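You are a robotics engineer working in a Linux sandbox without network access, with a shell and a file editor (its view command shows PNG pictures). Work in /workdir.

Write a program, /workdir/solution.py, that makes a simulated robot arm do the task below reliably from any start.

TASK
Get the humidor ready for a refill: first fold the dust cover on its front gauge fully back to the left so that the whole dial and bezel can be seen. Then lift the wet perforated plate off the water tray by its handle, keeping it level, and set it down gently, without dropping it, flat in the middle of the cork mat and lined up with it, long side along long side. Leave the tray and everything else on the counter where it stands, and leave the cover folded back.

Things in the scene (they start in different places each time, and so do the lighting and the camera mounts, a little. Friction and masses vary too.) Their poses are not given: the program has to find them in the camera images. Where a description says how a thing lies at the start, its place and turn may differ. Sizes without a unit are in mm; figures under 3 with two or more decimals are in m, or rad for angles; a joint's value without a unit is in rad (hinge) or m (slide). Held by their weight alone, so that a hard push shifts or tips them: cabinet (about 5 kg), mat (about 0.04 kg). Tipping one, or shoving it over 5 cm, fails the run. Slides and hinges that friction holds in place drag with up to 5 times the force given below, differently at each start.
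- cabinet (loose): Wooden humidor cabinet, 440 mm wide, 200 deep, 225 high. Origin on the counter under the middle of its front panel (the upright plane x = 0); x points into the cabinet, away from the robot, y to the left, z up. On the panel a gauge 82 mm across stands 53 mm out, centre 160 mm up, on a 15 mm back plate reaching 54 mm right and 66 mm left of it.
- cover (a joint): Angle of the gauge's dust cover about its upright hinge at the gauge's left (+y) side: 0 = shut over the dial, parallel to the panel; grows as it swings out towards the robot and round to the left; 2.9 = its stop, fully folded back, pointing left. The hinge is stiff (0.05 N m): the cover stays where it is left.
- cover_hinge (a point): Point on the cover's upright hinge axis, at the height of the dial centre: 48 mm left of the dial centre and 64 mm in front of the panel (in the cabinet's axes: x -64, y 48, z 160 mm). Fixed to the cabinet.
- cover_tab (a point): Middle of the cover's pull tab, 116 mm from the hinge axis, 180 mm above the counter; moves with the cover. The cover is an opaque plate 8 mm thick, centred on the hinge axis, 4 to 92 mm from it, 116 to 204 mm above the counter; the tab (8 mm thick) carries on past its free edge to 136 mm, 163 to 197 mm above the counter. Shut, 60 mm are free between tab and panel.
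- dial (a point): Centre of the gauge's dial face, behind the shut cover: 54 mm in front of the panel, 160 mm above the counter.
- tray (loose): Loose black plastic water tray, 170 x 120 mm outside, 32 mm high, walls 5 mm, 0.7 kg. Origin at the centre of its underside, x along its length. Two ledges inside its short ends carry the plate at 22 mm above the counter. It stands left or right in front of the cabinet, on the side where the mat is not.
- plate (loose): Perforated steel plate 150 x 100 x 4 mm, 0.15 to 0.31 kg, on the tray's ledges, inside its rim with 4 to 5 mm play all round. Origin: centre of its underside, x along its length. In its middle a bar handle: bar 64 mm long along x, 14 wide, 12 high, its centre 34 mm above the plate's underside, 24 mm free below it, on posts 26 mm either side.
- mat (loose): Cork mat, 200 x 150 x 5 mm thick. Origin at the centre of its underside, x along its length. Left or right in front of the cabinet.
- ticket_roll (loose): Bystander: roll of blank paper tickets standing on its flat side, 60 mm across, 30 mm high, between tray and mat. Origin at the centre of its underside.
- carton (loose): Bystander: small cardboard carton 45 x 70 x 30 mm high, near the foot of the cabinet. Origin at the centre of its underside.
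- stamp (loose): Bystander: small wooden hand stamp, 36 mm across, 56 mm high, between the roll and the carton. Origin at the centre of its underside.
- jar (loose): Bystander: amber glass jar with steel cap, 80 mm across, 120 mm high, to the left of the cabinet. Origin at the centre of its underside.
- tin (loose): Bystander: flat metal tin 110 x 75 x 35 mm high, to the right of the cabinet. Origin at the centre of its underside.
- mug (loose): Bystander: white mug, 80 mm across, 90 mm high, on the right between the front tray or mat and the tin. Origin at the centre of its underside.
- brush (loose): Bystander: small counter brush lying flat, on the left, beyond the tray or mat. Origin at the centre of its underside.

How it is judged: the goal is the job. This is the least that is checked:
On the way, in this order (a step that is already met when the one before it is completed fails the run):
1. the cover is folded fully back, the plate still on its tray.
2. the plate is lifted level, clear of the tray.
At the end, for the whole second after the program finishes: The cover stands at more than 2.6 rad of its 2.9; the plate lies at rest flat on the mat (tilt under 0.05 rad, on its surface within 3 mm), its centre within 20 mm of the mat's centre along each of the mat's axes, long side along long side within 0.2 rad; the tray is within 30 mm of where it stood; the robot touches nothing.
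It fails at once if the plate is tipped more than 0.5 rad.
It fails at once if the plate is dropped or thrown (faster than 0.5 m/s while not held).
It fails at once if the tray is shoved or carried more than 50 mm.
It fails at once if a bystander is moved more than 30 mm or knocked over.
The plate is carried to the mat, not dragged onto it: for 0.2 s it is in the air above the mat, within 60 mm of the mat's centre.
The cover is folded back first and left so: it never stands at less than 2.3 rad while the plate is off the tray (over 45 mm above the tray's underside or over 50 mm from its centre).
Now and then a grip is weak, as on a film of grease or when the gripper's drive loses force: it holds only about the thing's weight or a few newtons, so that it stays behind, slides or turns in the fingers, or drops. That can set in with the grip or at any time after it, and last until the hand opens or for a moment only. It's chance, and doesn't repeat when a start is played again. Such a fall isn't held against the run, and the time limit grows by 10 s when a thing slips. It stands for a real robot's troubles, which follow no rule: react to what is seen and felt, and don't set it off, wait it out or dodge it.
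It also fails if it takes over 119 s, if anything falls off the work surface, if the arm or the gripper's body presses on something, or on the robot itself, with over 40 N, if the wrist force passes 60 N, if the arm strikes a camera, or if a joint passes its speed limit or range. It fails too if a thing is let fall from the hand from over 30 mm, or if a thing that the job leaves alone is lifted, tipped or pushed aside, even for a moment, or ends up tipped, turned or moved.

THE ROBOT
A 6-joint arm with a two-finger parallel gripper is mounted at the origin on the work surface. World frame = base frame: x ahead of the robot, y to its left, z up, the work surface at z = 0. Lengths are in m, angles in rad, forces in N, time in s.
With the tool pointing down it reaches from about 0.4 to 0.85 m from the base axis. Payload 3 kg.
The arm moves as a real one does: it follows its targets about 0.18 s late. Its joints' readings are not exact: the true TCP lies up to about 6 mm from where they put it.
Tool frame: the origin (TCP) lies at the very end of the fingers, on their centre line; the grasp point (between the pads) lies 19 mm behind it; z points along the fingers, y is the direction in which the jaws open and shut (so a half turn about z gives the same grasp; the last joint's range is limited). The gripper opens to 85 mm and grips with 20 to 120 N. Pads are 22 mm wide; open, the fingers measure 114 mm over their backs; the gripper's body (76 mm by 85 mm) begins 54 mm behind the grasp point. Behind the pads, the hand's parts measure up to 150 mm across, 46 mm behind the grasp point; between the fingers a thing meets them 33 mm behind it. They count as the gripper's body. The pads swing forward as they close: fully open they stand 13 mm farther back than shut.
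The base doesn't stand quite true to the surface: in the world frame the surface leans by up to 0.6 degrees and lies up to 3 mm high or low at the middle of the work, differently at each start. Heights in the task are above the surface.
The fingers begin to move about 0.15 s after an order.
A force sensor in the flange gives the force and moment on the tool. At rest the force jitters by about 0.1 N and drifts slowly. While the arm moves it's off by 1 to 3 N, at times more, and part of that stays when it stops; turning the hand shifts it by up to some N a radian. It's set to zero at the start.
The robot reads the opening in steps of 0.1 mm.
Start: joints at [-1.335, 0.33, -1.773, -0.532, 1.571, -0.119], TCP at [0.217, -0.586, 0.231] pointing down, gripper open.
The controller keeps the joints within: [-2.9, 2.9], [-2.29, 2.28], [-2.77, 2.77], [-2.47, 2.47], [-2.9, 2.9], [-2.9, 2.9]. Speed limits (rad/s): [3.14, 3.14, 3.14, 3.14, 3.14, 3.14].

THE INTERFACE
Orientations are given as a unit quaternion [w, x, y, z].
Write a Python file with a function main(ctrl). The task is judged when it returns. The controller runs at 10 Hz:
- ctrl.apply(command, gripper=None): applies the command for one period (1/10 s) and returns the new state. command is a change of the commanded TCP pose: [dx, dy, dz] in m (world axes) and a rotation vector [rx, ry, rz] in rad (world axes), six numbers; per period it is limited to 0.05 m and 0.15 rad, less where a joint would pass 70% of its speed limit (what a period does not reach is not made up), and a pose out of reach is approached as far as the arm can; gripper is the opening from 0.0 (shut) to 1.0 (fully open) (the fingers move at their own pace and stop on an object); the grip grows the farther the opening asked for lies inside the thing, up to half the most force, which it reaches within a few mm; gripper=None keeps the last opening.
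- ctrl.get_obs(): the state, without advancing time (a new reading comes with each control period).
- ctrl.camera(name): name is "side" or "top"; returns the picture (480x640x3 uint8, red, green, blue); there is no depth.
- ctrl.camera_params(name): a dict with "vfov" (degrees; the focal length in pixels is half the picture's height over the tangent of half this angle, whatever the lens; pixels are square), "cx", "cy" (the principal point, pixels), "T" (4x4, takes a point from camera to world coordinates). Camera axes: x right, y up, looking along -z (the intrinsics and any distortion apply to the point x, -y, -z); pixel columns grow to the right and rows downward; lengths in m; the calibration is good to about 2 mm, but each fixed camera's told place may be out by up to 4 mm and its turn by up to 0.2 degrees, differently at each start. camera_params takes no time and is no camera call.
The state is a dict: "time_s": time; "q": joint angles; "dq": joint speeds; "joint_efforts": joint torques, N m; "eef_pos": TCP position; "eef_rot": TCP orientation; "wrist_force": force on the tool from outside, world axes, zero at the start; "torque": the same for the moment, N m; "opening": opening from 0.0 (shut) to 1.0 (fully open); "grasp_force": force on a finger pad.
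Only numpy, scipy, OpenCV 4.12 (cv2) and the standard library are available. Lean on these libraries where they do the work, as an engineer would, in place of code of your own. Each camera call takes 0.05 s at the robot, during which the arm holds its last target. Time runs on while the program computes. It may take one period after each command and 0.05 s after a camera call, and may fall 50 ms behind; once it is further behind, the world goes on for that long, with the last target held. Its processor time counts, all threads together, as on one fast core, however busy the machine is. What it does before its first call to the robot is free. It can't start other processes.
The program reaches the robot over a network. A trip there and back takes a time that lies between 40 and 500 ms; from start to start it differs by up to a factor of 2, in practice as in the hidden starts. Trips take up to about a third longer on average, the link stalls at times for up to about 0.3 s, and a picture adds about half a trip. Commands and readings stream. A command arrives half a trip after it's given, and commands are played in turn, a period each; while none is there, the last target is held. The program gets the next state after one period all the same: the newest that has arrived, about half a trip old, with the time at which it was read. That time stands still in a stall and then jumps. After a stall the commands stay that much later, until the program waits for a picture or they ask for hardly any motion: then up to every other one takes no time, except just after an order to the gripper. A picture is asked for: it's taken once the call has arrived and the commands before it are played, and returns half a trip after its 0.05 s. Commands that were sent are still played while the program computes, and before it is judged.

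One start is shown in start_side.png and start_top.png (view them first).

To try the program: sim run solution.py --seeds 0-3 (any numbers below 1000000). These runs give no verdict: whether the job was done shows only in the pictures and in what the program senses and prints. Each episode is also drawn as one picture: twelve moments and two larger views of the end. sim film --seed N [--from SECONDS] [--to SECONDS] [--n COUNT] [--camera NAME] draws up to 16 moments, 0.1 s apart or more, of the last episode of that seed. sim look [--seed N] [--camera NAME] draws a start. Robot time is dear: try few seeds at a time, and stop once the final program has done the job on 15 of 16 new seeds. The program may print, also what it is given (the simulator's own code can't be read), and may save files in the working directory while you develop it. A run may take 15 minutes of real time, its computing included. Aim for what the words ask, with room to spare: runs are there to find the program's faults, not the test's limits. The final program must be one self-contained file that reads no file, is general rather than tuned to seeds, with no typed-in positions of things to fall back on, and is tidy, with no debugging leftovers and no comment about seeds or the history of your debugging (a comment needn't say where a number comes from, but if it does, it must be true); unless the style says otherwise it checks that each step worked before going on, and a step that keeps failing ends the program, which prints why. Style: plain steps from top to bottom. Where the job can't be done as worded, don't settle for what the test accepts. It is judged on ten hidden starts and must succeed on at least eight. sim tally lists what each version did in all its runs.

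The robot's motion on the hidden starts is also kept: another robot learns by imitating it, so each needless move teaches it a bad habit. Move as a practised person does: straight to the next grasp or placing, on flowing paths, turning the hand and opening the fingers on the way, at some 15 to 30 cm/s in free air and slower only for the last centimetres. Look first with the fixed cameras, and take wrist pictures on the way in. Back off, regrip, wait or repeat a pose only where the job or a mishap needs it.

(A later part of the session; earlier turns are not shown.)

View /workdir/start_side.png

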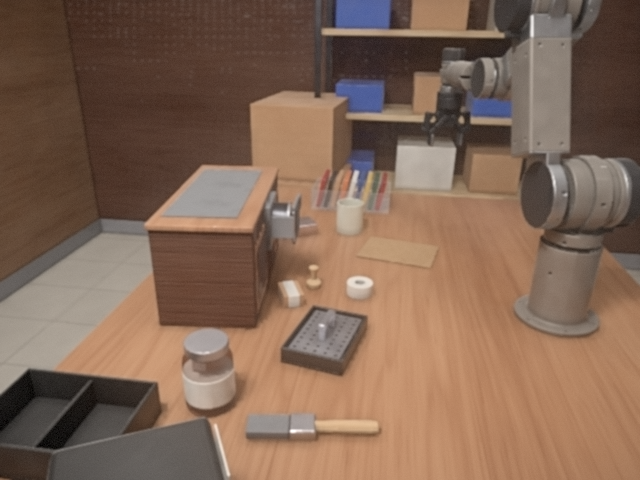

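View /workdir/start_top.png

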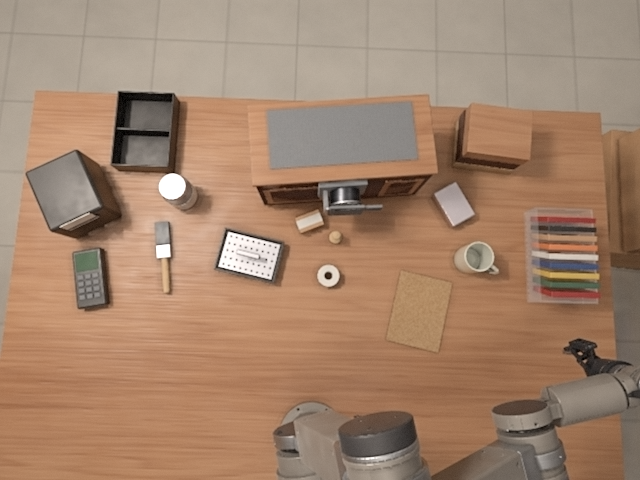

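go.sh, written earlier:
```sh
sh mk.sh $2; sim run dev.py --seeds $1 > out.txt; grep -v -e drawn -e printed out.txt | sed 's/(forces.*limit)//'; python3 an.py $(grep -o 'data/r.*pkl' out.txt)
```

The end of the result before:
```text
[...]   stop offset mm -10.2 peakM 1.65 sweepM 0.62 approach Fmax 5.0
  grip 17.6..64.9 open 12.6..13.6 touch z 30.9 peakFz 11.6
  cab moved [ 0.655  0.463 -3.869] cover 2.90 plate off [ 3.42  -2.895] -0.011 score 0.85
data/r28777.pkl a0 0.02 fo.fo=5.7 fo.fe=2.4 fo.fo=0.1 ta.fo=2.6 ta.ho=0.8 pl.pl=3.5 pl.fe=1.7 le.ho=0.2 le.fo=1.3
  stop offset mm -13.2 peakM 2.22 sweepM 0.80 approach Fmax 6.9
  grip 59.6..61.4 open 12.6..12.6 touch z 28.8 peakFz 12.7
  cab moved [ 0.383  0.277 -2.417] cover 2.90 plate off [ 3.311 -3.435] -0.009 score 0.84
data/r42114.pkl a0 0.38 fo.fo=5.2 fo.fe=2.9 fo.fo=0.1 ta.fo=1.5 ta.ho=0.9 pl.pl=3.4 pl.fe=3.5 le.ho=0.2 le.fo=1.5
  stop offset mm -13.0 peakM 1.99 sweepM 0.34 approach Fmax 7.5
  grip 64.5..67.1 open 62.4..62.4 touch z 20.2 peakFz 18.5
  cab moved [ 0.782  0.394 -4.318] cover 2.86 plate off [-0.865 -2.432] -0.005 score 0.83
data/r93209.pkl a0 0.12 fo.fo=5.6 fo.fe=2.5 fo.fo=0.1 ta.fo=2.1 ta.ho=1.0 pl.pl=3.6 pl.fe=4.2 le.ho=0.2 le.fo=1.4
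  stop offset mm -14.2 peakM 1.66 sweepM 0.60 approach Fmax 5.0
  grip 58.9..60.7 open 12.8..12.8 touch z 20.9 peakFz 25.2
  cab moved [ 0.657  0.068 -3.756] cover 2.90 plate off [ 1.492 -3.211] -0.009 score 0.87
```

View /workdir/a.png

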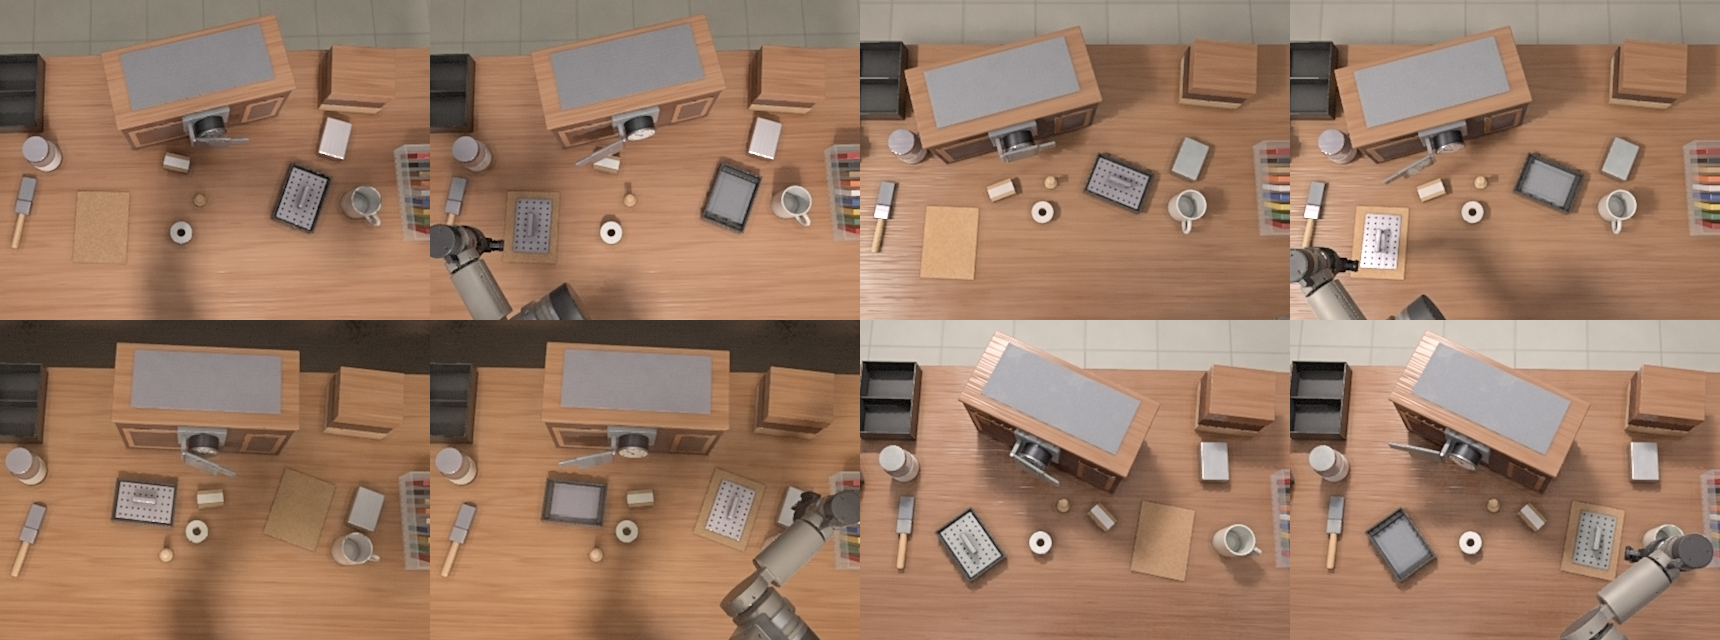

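```bash
cd /workdir; sed -i 's/\[:2\]) > 0.85/[:2]) > 1.0/; s/np.copysign(0.2, xy/np.copysign(0.15, xy/' solution.py; python3 tr.py data/r28777.pkl fold | awk 'NR>28 && NR<66'
cat >> wrap.py <<'E'
if DROP<0:
    MODE=-DROP;DROP=0;_pp=place_plate;_ff=find_fallen_plate;done=[]
    def find_fallen_plate(v,t):
        p=_ff(v,t);print('fallen',p.round(3));return p
    def place_plate(arm,cabinet,mat,width,yaw,doubt):
        if done: return _pp(arm,cabinet,mat,width,yaw,doubt)
        done.append(1);t=arm.target.copy();ax=turn(t[3])[:,MODE-1];ax=-ax*np.sign(ax[0]);xy=t[:2]+ax*(.13,.1)[MODE-1]
        an=(.2,.28)[MODE-1];tilt=an*np.array([-ax[1],ax[0]]);print('put',xy.round(3),t[3].round(3),tilt.round(2))
        arm.follow([(hand(t[:2],.08,t[3],0),.1),(hand(xy+ax*.004,.08,t[3],0,tilt),.1),(hand(xy+ax*.004,.05,t[3],0,tilt),.1)]);arm.hold(0,.8)
        f=arm.state['wrist_force'][2];arm.feel(np.array([0,0,-1.]),.03,.0026,lambda:arm.state['wrist_force'][2]>f+2);arm.hold(.06,.8)
        return False
E
sh go.sh 3 -1; cp a.png b.png;  sh go.sh 7 -2; python3 -c "
import cv2,numpy as np,pickle,re
o=[]
for f in('data/r23613.pkl','data/r93209.pkl'):
    L,P=pickle.load(open(f,'rb'));P=(P*3)[:3];o.append(np.hstack([p[1] for p in P]))
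cv2.imwrite('a.png',np.vstack(o)[...,::-1])"
```

View /workdir/a.png

```text
fo.fo 4.00 [614.   1. 248.] [-63.8 -94.3  10.8] [ 0.1 -1.8 -0.1] [-0.18  0.1   0.12] 11.6 0.0
fo.fo 4.13 [616.   5. 235.] [-46.4 -68.8  25.3] [-3.  -1.1 -0.9] [-0.18  0.1   0.12] 8.0 0.0
fo.fo 4.18 [617.   5. 219.] [-39.6 -58.7  41.2] [-0.8 -2.9  0.3] [-0.16  0.1   0.13] 6.5 0.0
fo.fo 4.33 [617.   5. 204.] [-20.7 -30.6  55.4] [-1.  -2.5  2.1] [-0.14  0.07  0.13] 2.3 0.0
fo.fo 4.42 [614.   4. 191.] [-11.1 -16.   62.3] [-0.4 -1.6  0.8] [-0.13  0.09  0.13] 0.7 0.0
fo.fo 4.49 [608.   2. 182.] [ 0.5 -6.  63.4] [-1.9 -1.8  1.3] [-0.13  0.07  0.13] 0.2 0.0
fo.fo 4.58 [596.  -2. 179.] [17.8  2.6 58.9] [-0.9 -2.1  0.2] [-0.14  0.11  0.14] 0.1 0.0
fo.fo 4.71 [580.  -6. 178.] [38.1  9.1 43.5] [-1.4 -1.8  0.3] [-0.14  0.09  0.12] 0.0 0.0
fo.fo 4.80 [561.  -7. 178.] [55.8 10.9 30.6] [-1.9 -2.5 -1.3] [-0.15  0.07  0.12] 0.0 0.0
fo.fo 4.92 [542.  -6. 178.] [70.  10.  16.9] [-1.1 -2.  -1.4] [-0.16  0.06  0.12] 0.0 0.0
fo.fo 5.02 [523.  -1. 178.] [80.9  5.2  7.5] [ 1.8 -0.7  0.6] [-0.01 -0.39  0.09] -0.0 1.2
fo.fo 5.10 [505.   7. 178.] [88.7 -4.7  2.9] [2.3 0.4 2.3] [-0.   -0.4   0.09] -0.0 1.2
fo.fo 5.22 [488.  17. 178.] [ 87.1 -17.9   1.1] [ 2.6 -1.9  2.5] [ 0.15 -0.42  0.08] 0.0 1.2
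fo.fo 5.33 [474.  31. 178.] [ 82.3 -31.2   0.6] [ 3.6 -0.6  0.4] [ 0.16 -0.51  0.07] 0.0 1.3
fo.fo 5.42 [462.  46. 178.] [ 75.8 -44.5   0.5] [ 2.  -1.2 -0.8] [ 0.11 -0.57  0.06] 0.0 1.3
fo.fo 5.52 [453.  63. 178.] [ 68.4 -59.4   0.6] [ 1.9 -2.5 -0. ] [-0.04 -0.57  0.06] 0.0 1.2
fo.fo 5.62 [446.  82. 178.] [ 57.5 -70.9   0.7] [ 3.2 -3.2 -0.8] [-0.14 -0.56  0.1 ] -0.0 1.2
fo.fo 5.72 [443. 102. 178.] [ 43.7 -78.4   0.8] [ 3.2 -1.6  0.8] [-0.23 -0.54  0.09] -0.0 1.2
fo.fo 5.81 [444. 121. 178.] [ 32.2 -86.7   0.8] [ 2.  -4.8  2.3] [-0.35 -0.52  0.12] -0.0 1.2
fo.fo 5.89 [447. 140. 178.] [ 19.3 -93.    0.8] [ 1.1 -5.   1.2] [-0.42 -0.47  0.12] -0.0 1.2
fo.fo 5.96 [453. 158. 178.] [  7.1 -99.2   0.8] [ 1.2 -5.6  1.5] [-0.48 -0.51  0.09] -0.0 1.3
fo.fo 6.12 [460. 172. 178.] [ -9.9 -85.2   0.7] [ 1.5 -5.1 -1.4] [-0.64 -0.4   0.11] -0.0 1.2
fo.fo 6.19 [467. 183. 178.] [-20.  -82.3   0.7] [ 1.1 -7.5 -0.4] [-0.65 -0.35  0.11] -0.0 1.2
fo.fo 6.31 [474. 191. 178.] [-28.5 -69.    0.3] [-1.5 -6.  -1.5] [-0.71 -0.2   0.13] -0.0 1.1
fo.fo 6.42 [479. 197. 178.] [-29.5 -54.    1. ] [-0.  -6.5 -2.3] [-0.72 -0.11  0.14] -0.0 1.1
fo.fo 6.50 [483. 200. 178.] [-28.9 -45.6   1.6] [ 0.6 -7.2 -2. ] [-0.72 -0.03  0.14] -0.0 1.1
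fo.fo 6.62 [485. 202. 178.] [-22.5 -30.6   2.6] [ 0.2 -5.4 -0.3] [-0.8   0.    0.14] -0.0 1.1
fo.fo 6.72 [486. 203. 178.] [-17.6 -21.8   2.3] [-2.1 -6.8  2. ] [-0.76  0.07  0.14] -0.0 1.1
fo.fo 6.82 [486. 203. 178.] [-11.9 -13.8   1.7] [-1.9 -6.3  0.7] [-0.72  0.13  0.15] -0.0 1.1
fo.fe 6.92 [486. 203. 178.] [-6.9 -7.6  1.2] [-2.1 -6.   0. ] [-0.68  0.16  0.15] -0.0 1.0
fo.fe 7.00 [486. 203. 178.] [-4.3 -4.7  1. ] [-1.4 -5.8  0.5] [-0.66  0.18  0.15] -0.0 1.0
fo.fe 7.12 [486. 203. 178.] [-1.7 -2.   0.7] [-2.5 -6.6  0.6] [-0.66  0.19  0.16] -0.0 1.0
fo.fe 7.22 [486. 203. 178.] [-0.7 -0.9  0.6] [-2.  -6.5  0.7] [-0.67  0.19  0.16] -0.0 1.0
fo.fe 7.33 [487. 204. 178.] [-0.8 -0.8  0.6] [-2.1 -6.3  0.9] [-0.68  0.19  0.17] -0.0 0.9
fo.fe 7.40 [487. 204. 178.] [-1.2 -1.   0.6] [-2.  -6.6  0.9] [-0.69  0.18  0.16] -0.0 0.9
fo.fe 7.53 [488. 204. 178.] [-1.7 -1.2  0.6] [-2.4 -6.4  0.8] [-0.67  0.19  0.16] -0.0 0.9
fo.fe 7.62 [488. 204. 178.] [-2.  -1.4  0.6] [-2.3 -6.4  0.5] [-0.67  0.19  0.16] -0.0 0.9
seed 3: ran (38.05 s, 2.24 s of it while the program computed)
  peaks : {'wrist_N': 12.9, 'joint_speed': 0.43}
    data/r23613.pkl
    put [ 0.327 -0.31 ] 0.062 [ 0.01 -0.2 ]
    The plate slipped from the fingers; looking again.
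    fallen [ 0.327 -0.312  0.042  0.026  0.078 -0.223]
    Done: the cover is folded back and the plate lies on the mat.
1 run
data/r23613.pkl a0 0.04 fo.fo=5.4 fo.fe=3.5 fo.fo=0.1 ta.fo=4.5 ta.ho=1.6 pl.fo=2.5 pl.ho=1.6 pl.fe=6.1 do.ho=0.2 lo.fo=2.2 pl.pl=3.9 le.ho=0.2 le.fo=1.2
  stop offset mm -10.5 peakM 1.96 sweepM 0.43 approach Fmax 5.7
  grip 0.0..61.4 open 12.3..49.3 touch z 33.9 peakFz 12.1
  cab moved [ 0.67   0.577 -4.199] cover 2.90 plate off [ 0.863 -7.074] -0.020 score 0.86
seed 7: ran (46.55 s, 2.21 s of it while the program computed)
  peaks : {'wrist_N': 23.06, 'joint_speed': 0.31}
    data/r93209.pkl
    put [0.347 0.316] 0.664 [-0.22 -0.17]
    The plate slipped from the fingers; looking again.
    fallen [0.407 0.237 0.658 0.029 0.    0.   ]
    Done: the cover is folded back and the plate lies on the mat.
1 run
data/r93209.pkl a0 0.12 fo.fo=5.6 fo.fe=2.5 fo.fo=0.1 ta.fo=4.3 ta.ho=1.8 pl.fo=2.2 pl.ho=1.6 pl.fe=15.7 do.ho=0.2 lo.fo=2.3 pl.pl=3.5 le.ho=0.2 le.fo=1.3
  stop offset mm -14.2 peakM 1.66 sweepM 0.60 approach Fmax 5.8
  grip 0.0..61.2 open 0.0..43.0 touch z 24.2 peakFz 21.6
  cab moved [ 0.703  0.108 -3.925] cover 2.90 plate off [ 1.904 -3.211] -0.007 score 0.87
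```

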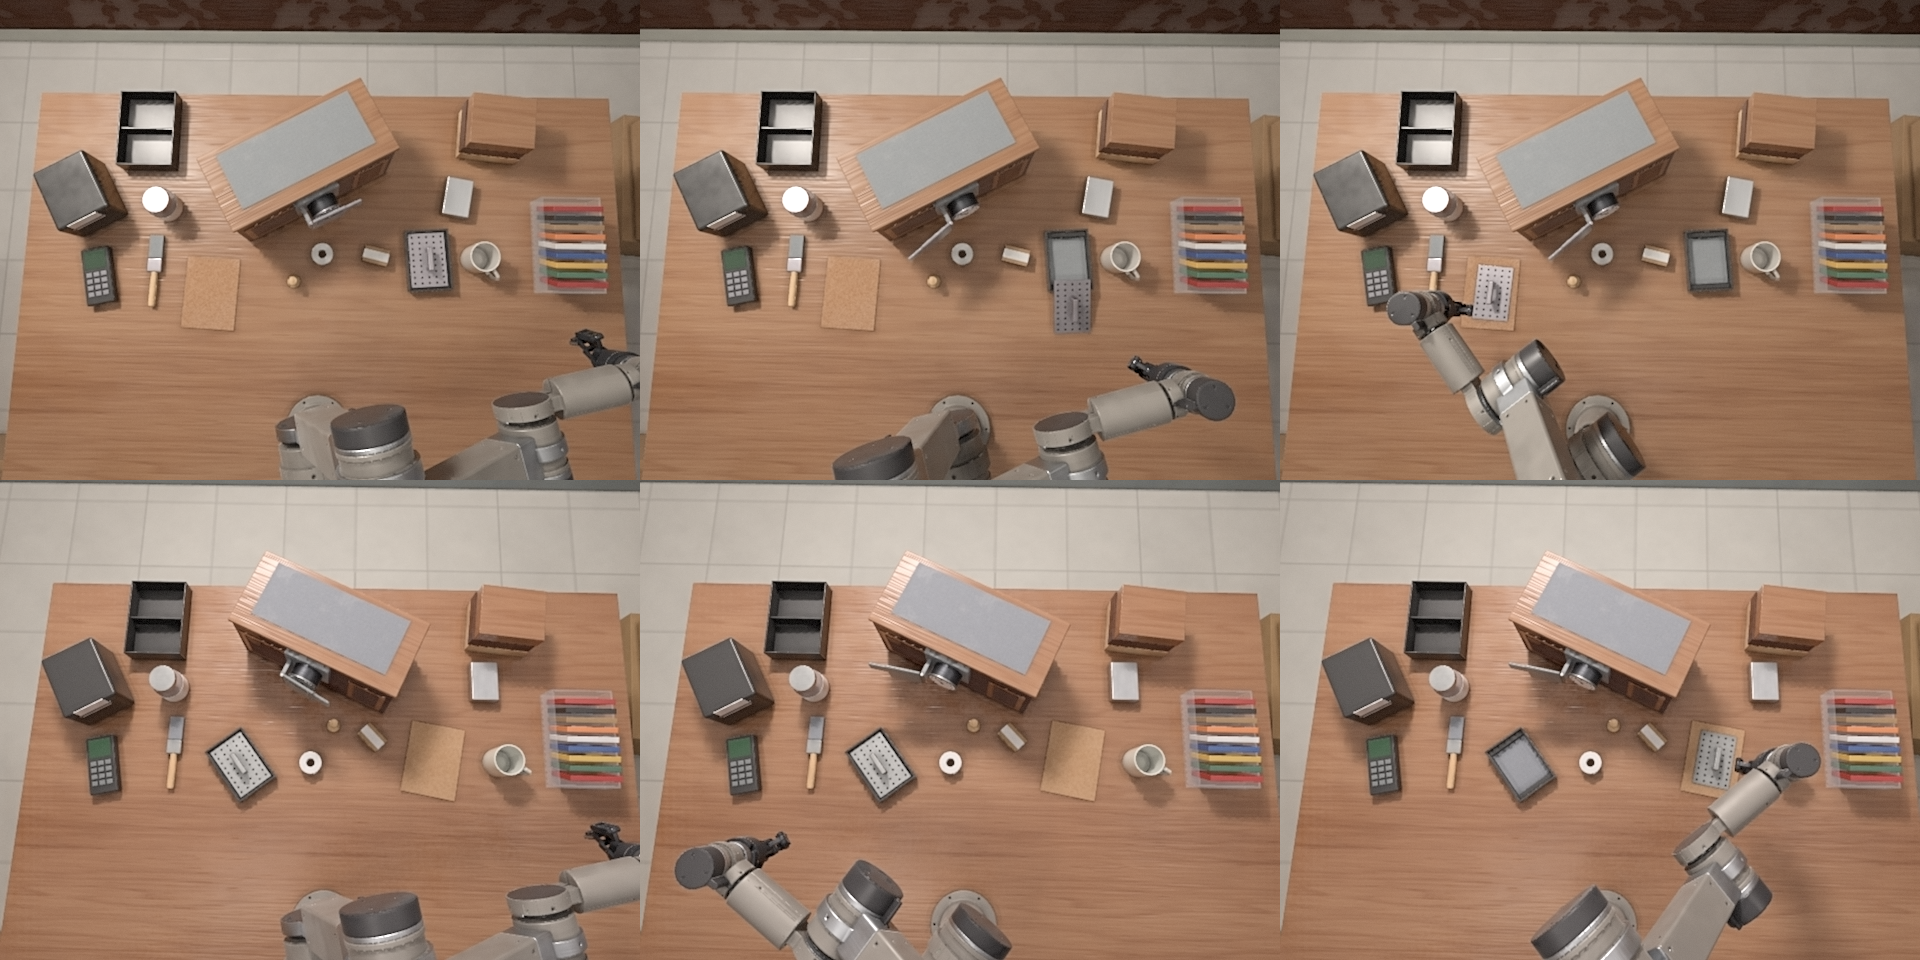

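```bash
cd /workdir; python3 - <<'E'
s=open('solution.py').read()
def rep(a,b):
    global s
    assert s.count(a)==1,a
    s=s.replace(a,b)
rep('''    arm.follow([(above, FAST), (arc[0], 0.16), *zip(arc[1:], speeds[1:])])

    # The wrist moment is far steadier than the force. The hinge's drag alone gives up to 0.5 N m.
''','''    untouched = arm.state["torque"]
    for pose in arm.flow([(above, FAST), (arc[0], 0.16), *zip(arc[1:], speeds[1:])]):
        arm.step(pose)
        if arm.position[2] > CABINET_TOP:
            untouched = arm.state["torque"]

    # The wrist moment is far steadier than the force. The hinge's drag alone gives up to about 0.6 N m.
''')
rep('''        return np.linalg.norm(arm.position - start) < 0.03 and np.linalg.norm(arm.state["torque"][:2]) > 1.0''',
'''        moment = np.subtract(arm.state["torque"], untouched)[:2]
        return np.linalg.norm(arm.position - start) < 0.03 and np.linalg.norm(moment) > 0.9''')
rep('''        if arm.position[2] < arm.target[2] + 0.004:  # the force reading steadies once the arm has slowed
            hanging.append(force)
''','''        if np.abs(arm.state["dq"]).max() < 0.08:  # the force reading is steady only at a creep
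            hanging.append(force)
        else:
            hanging.clear()
''')
a=s.index("def seen_in_place");b=s.index("def do_job")
s=s[:a]+s[b:]
rep('''def find_fallen_plate(''','''def find_plate_on_mat(view, mat):
    """The plate, if it is seen lying level and lengthwise on the mat; otherwise None."""
    z = MAT_TOP + PLATE_THICKNESS
    near_mat = [(centre - 0.12, centre + 0.12) for centre in mat[:2]]
    rough = search(view, hole_model(view), z, near_mat, 0.002, mat[2] + np.linspace(-0.1, 0.1, 9))
    plate, score = fit_level_plate(view, rough, z)
    return plate if score > 0.25 else None


def find_fallen_plate(''')
rep('''            if seen_in_place(ctrl, mat):
                return
''','''            view = View(ctrl)
            plate = find_plate_on_mat(view, mat)
            if plate is not None and lies_in_place(plate, mat):
                break
''')
rep('''        plate = find_fallen_plate(look_again(arm), tray)
        if lies_in_place(plate, mat):
            return
        doubt = 0.015
    raise Failure("the plate could not be brought onto the mat")
''','''        view = look_again(arm)
        plate = find_fallen_plate(view, tray)
        if lies_in_place(plate, mat):
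            break
        doubt = 0.015
    else:
        raise Failure("the plate could not be brought onto the mat")

    # 4. Check in the last picture that the cover has stayed folded back.
    angle = find_cover(view, cabinet)
    if angle < COVER_STOP - 0.15:
        raise Failure(f"the cover is seen at only {angle:.2f} rad")
    along, across = 1000 * to_local(mat, plate[:2])
    print(f"Done: the cover stands at {angle:.2f} rad; the plate lies {along:.0f} mm along and {across:.0f} mm across "
          f"from the mat's centre, turned by {np.arcsin(np.sin(plate[2] - mat[2])):.2f} rad.")
''')
rep('''        print("Done: the cover is folded back and the plate lies on the mat.")\n''','')
rep("{np.arcsin(np.sin(plate[2] - mat[2])):.2f}","{skew(plate, mat):.2f}")
rep('''def lies_in_place(plate, mat):
    return (np.all(np.abs(to_local(mat, plate[:2])) < 0.014) and abs(np.sin(plate[2] - mat[2])) < 0.1
            and not plate[4:].any())
''','''def skew(plate, mat):
    """The angle between their long sides."""
    return np.arcsin(abs(np.sin(plate[2] - mat[2])))


def lies_in_place(plate, mat):
    return np.all(np.abs(to_local(mat, plate[:2])) < 0.014) and skew(plate, mat) < 0.1 and not plate[4:].any()
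''')
open('solution.py','w').write(s)
E
cat > fin.sh <<'E'
sim run solution.py --seeds $1 --film > out.txt; grep -v -e drawn -e printed out.txt | sed 's/(forces.*limit)//'
python3 - <<'P'
import re,cv2,numpy as np
o=[]
for f in re.findall(r'/workdir/pics/\S+png',open('out.txt').read()):
    im=cv2.imread(f);o.append(np.hstack([cv2.resize(im[:225,:300],(600,450)),im[675:]]))
cv2.imwrite('a.png',np.vstack(o))
P
E
sh fin.sh 1000-1003
```

View /workdir/a.png

```text
seed 1000: ran (23.73 s, 0.65 s of it while the program computed)
  peaks : {'wrist_N': 23.99, 'joint_speed': 0.25}
    Done: the cover stands at 2.90 rad; the plate lies 2 mm along and -0 mm across from the mat's centre, turned by 0.00 rad.
seed 1001: ran (21.3 s, 0.62 s of it while the program computed)
  peaks : {'wrist_N': 21.04, 'joint_speed': 0.41}
    Done: the cover stands at 2.90 rad; the plate lies 6 mm along and -6 mm across from the mat's centre, turned by 0.01 rad.
seed 1002: ran (23.03 s, 0.64 s of it while the program computed)
  peaks : {'wrist_N': 21.17, 'joint_speed': 0.48}
    Done: the cover stands at 2.90 rad; the plate lies -1 mm along and -7 mm across from the mat's centre, turned by 0.01 rad.
seed 1003: ran (19.89 s, 0.62 s of it while the program computed)
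  peaks : {'wrist_N': 14.39, 'joint_speed': 0.46}
    Done: the cover stands at 2.90 rad; the plate lies 1 mm along and -3 mm across from the mat's centre, turned by 0.01 rad.
4 run
```

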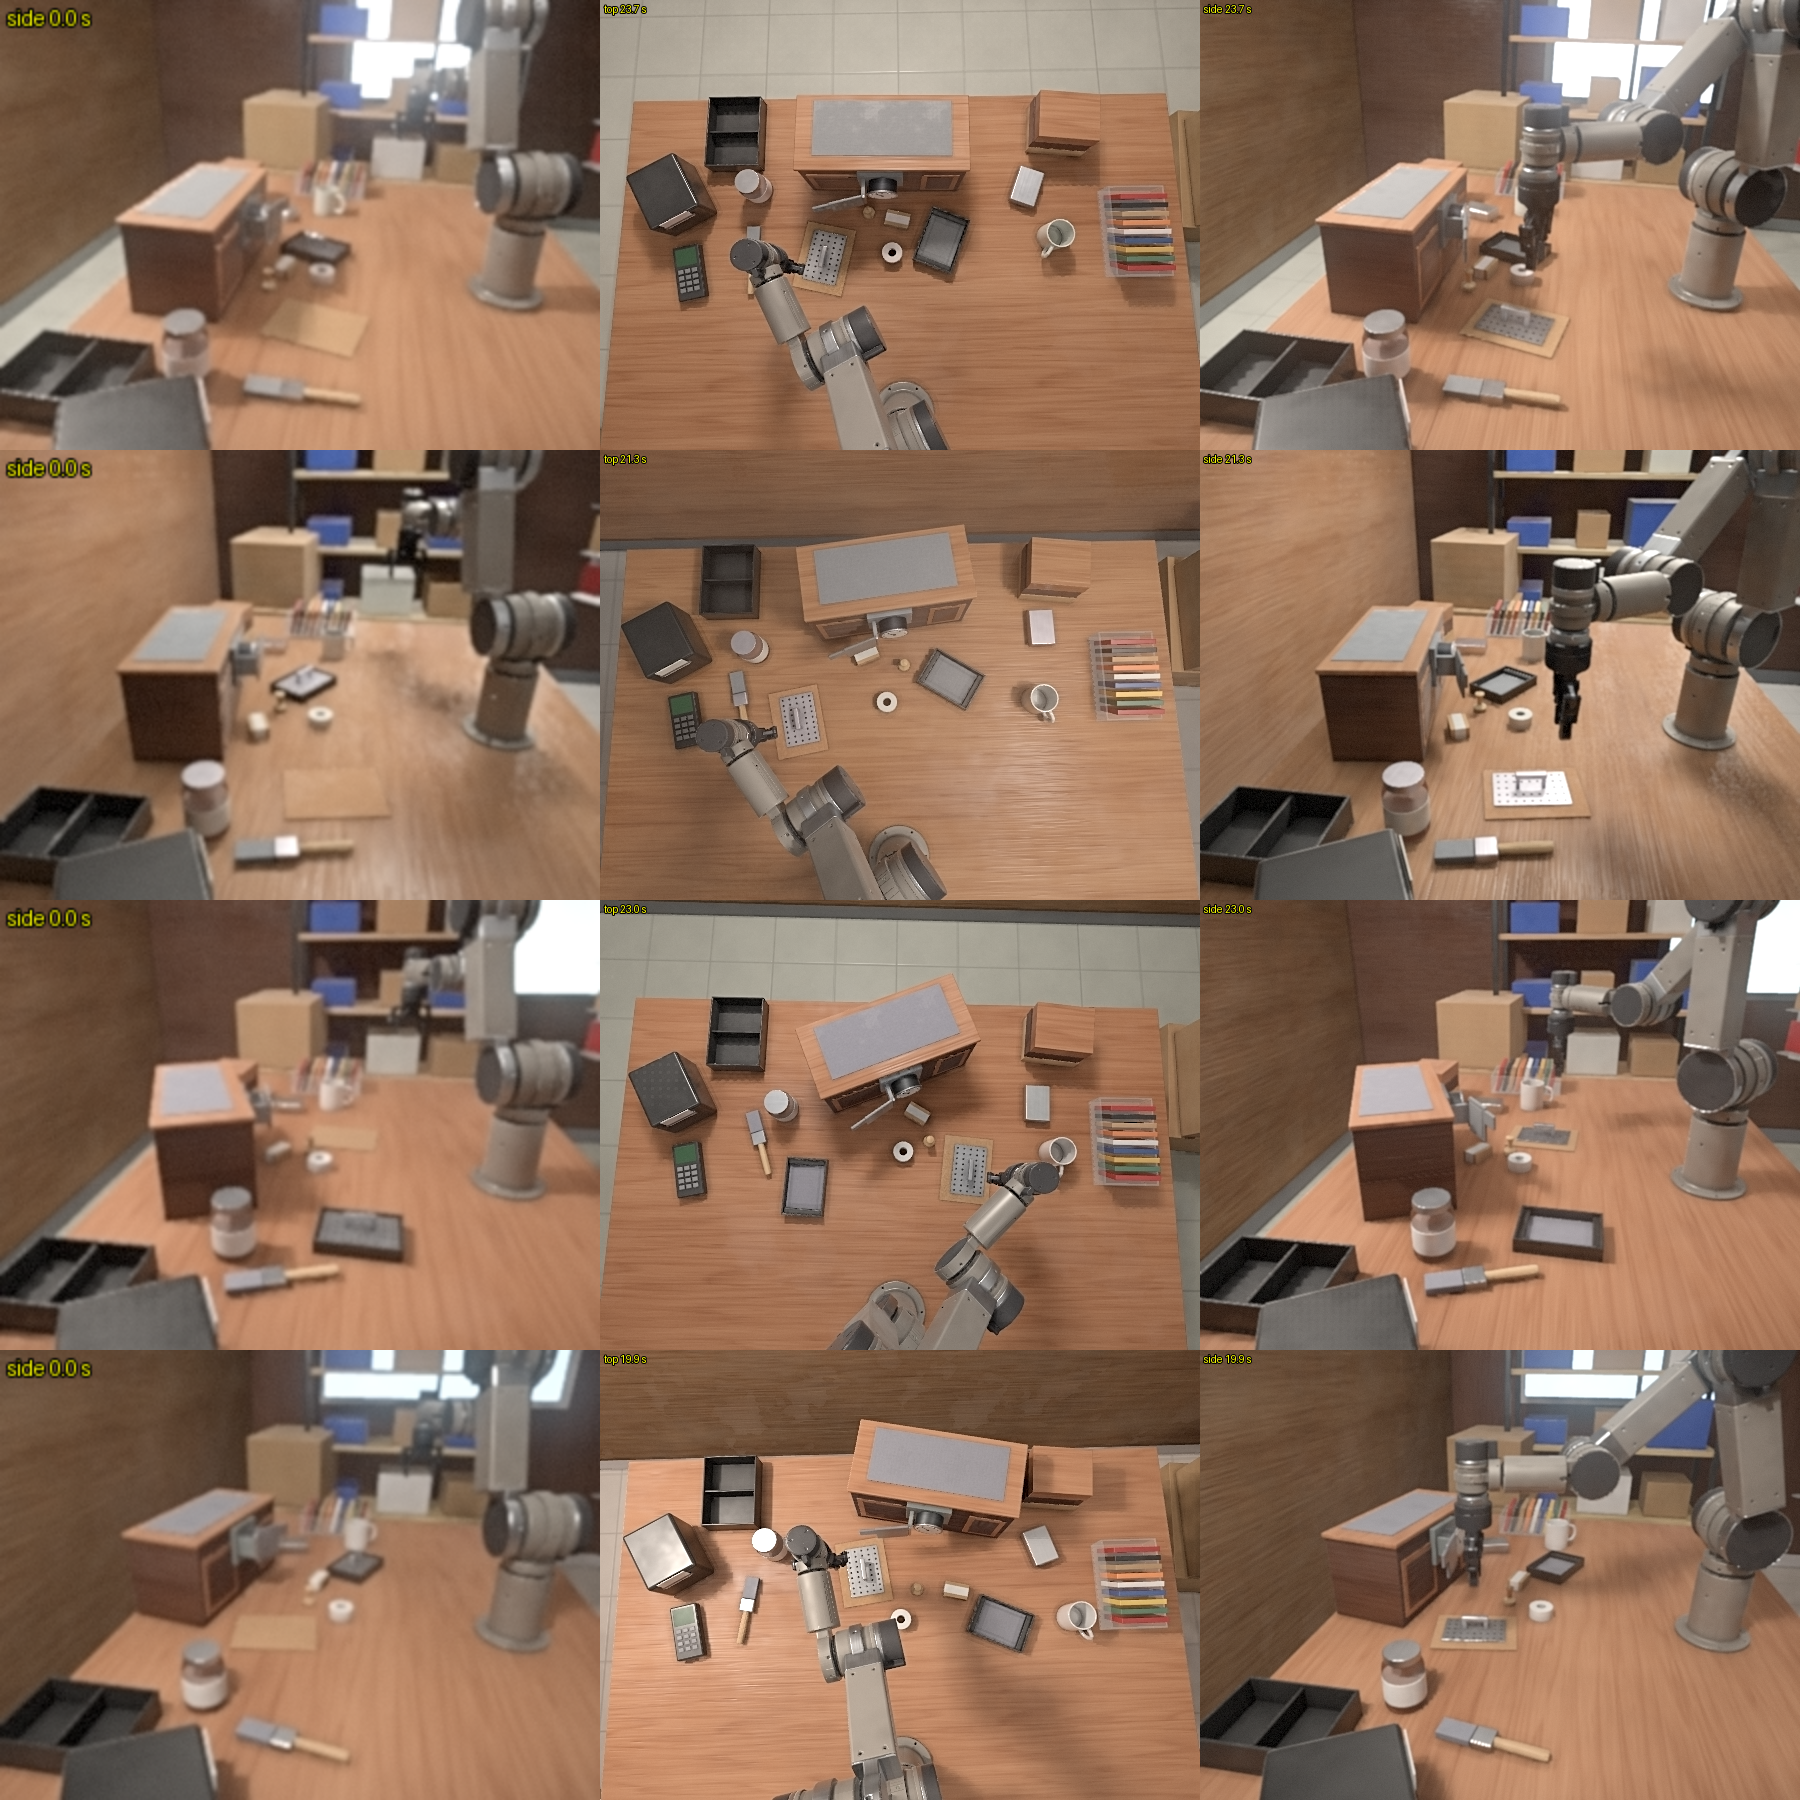

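```bash
cd /workdir; sh fin.sh 1004-1007; cp a.png b.png; sh fin.sh 1008-1011
```

View /workdir/b.png

View /workdir/a.png

```text
seed 1004: ran (23.18 s, 0.63 s of it while the program computed)
  peaks : {'wrist_N': 17.52, 'joint_speed': 0.42}
    Done: the cover stands at 2.88 rad; the plate lies -8 mm along and -7 mm across from the mat's centre, turned by 0.01 rad.
seed 1005: ran (26.47 s, 0.62 s of it while the program computed)
  peaks : {'wrist_N': 15.52, 'joint_speed': 0.26}
    Done: the cover stands at 2.90 rad; the plate lies -0 mm along and -1 mm across from the mat's centre, turned by 0.01 rad.
seed 1006: ran (22.67 s, 0.63 s of it while the program computed)
  peaks : {'wrist_N': 13.2, 'joint_speed': 0.28}
    Done: the cover stands at 2.88 rad; the plate lies 3 mm along and -2 mm across from the mat's centre, turned by 0.01 rad.
seed 1007: ran (31.06 s, 1.84 s of it while the program computed)
  peaks : {'wrist_N': 19.46, 'joint_speed': 0.44}
    The plate slipped from the fingers; looking again.
    Done: the cover stands at 2.90 rad; the plate lies -1 mm along and -6 mm across from the mat's centre, turned by 0.01 rad.
4 run
seed 1008: ran (20.02 s, 0.65 s of it while the program computed)
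  peaks : {'wrist_N': 12.48, 'joint_speed': 0.22}
    Done: the cover stands at 2.90 rad; the plate lies 3 mm along and -1 mm across from the mat's centre, turned by 0.01 rad.
seed 1009: ran (21.69 s, 0.67 s of it while the program computed)
  peaks : {'wrist_N': 25.82, 'joint_speed': 0.28}
    Done: the cover stands at 2.88 rad; the plate lies -2 mm along and -5 mm across from the mat's centre, turned by 0.00 rad.
seed 1010: ran (22.0 s, 0.65 s of it while the program computed)
  peaks : {'wrist_N': 15.22, 'joint_speed': 0.38}
    Done: the cover stands at 2.88 rad; the plate lies -2 mm along and -3 mm across from the mat's centre, turned by 0.00 rad.
seed 1011: ran (20.95 s, 0.63 s of it while the program computed)
  peaks : {'wrist_N': 11.92, 'joint_speed': 0.36}
    Done: the cover stands at 2.90 rad; the plate lies 5 mm along and -2 mm across from the mat's centre, turned by 0.01 rad.
4 run
```

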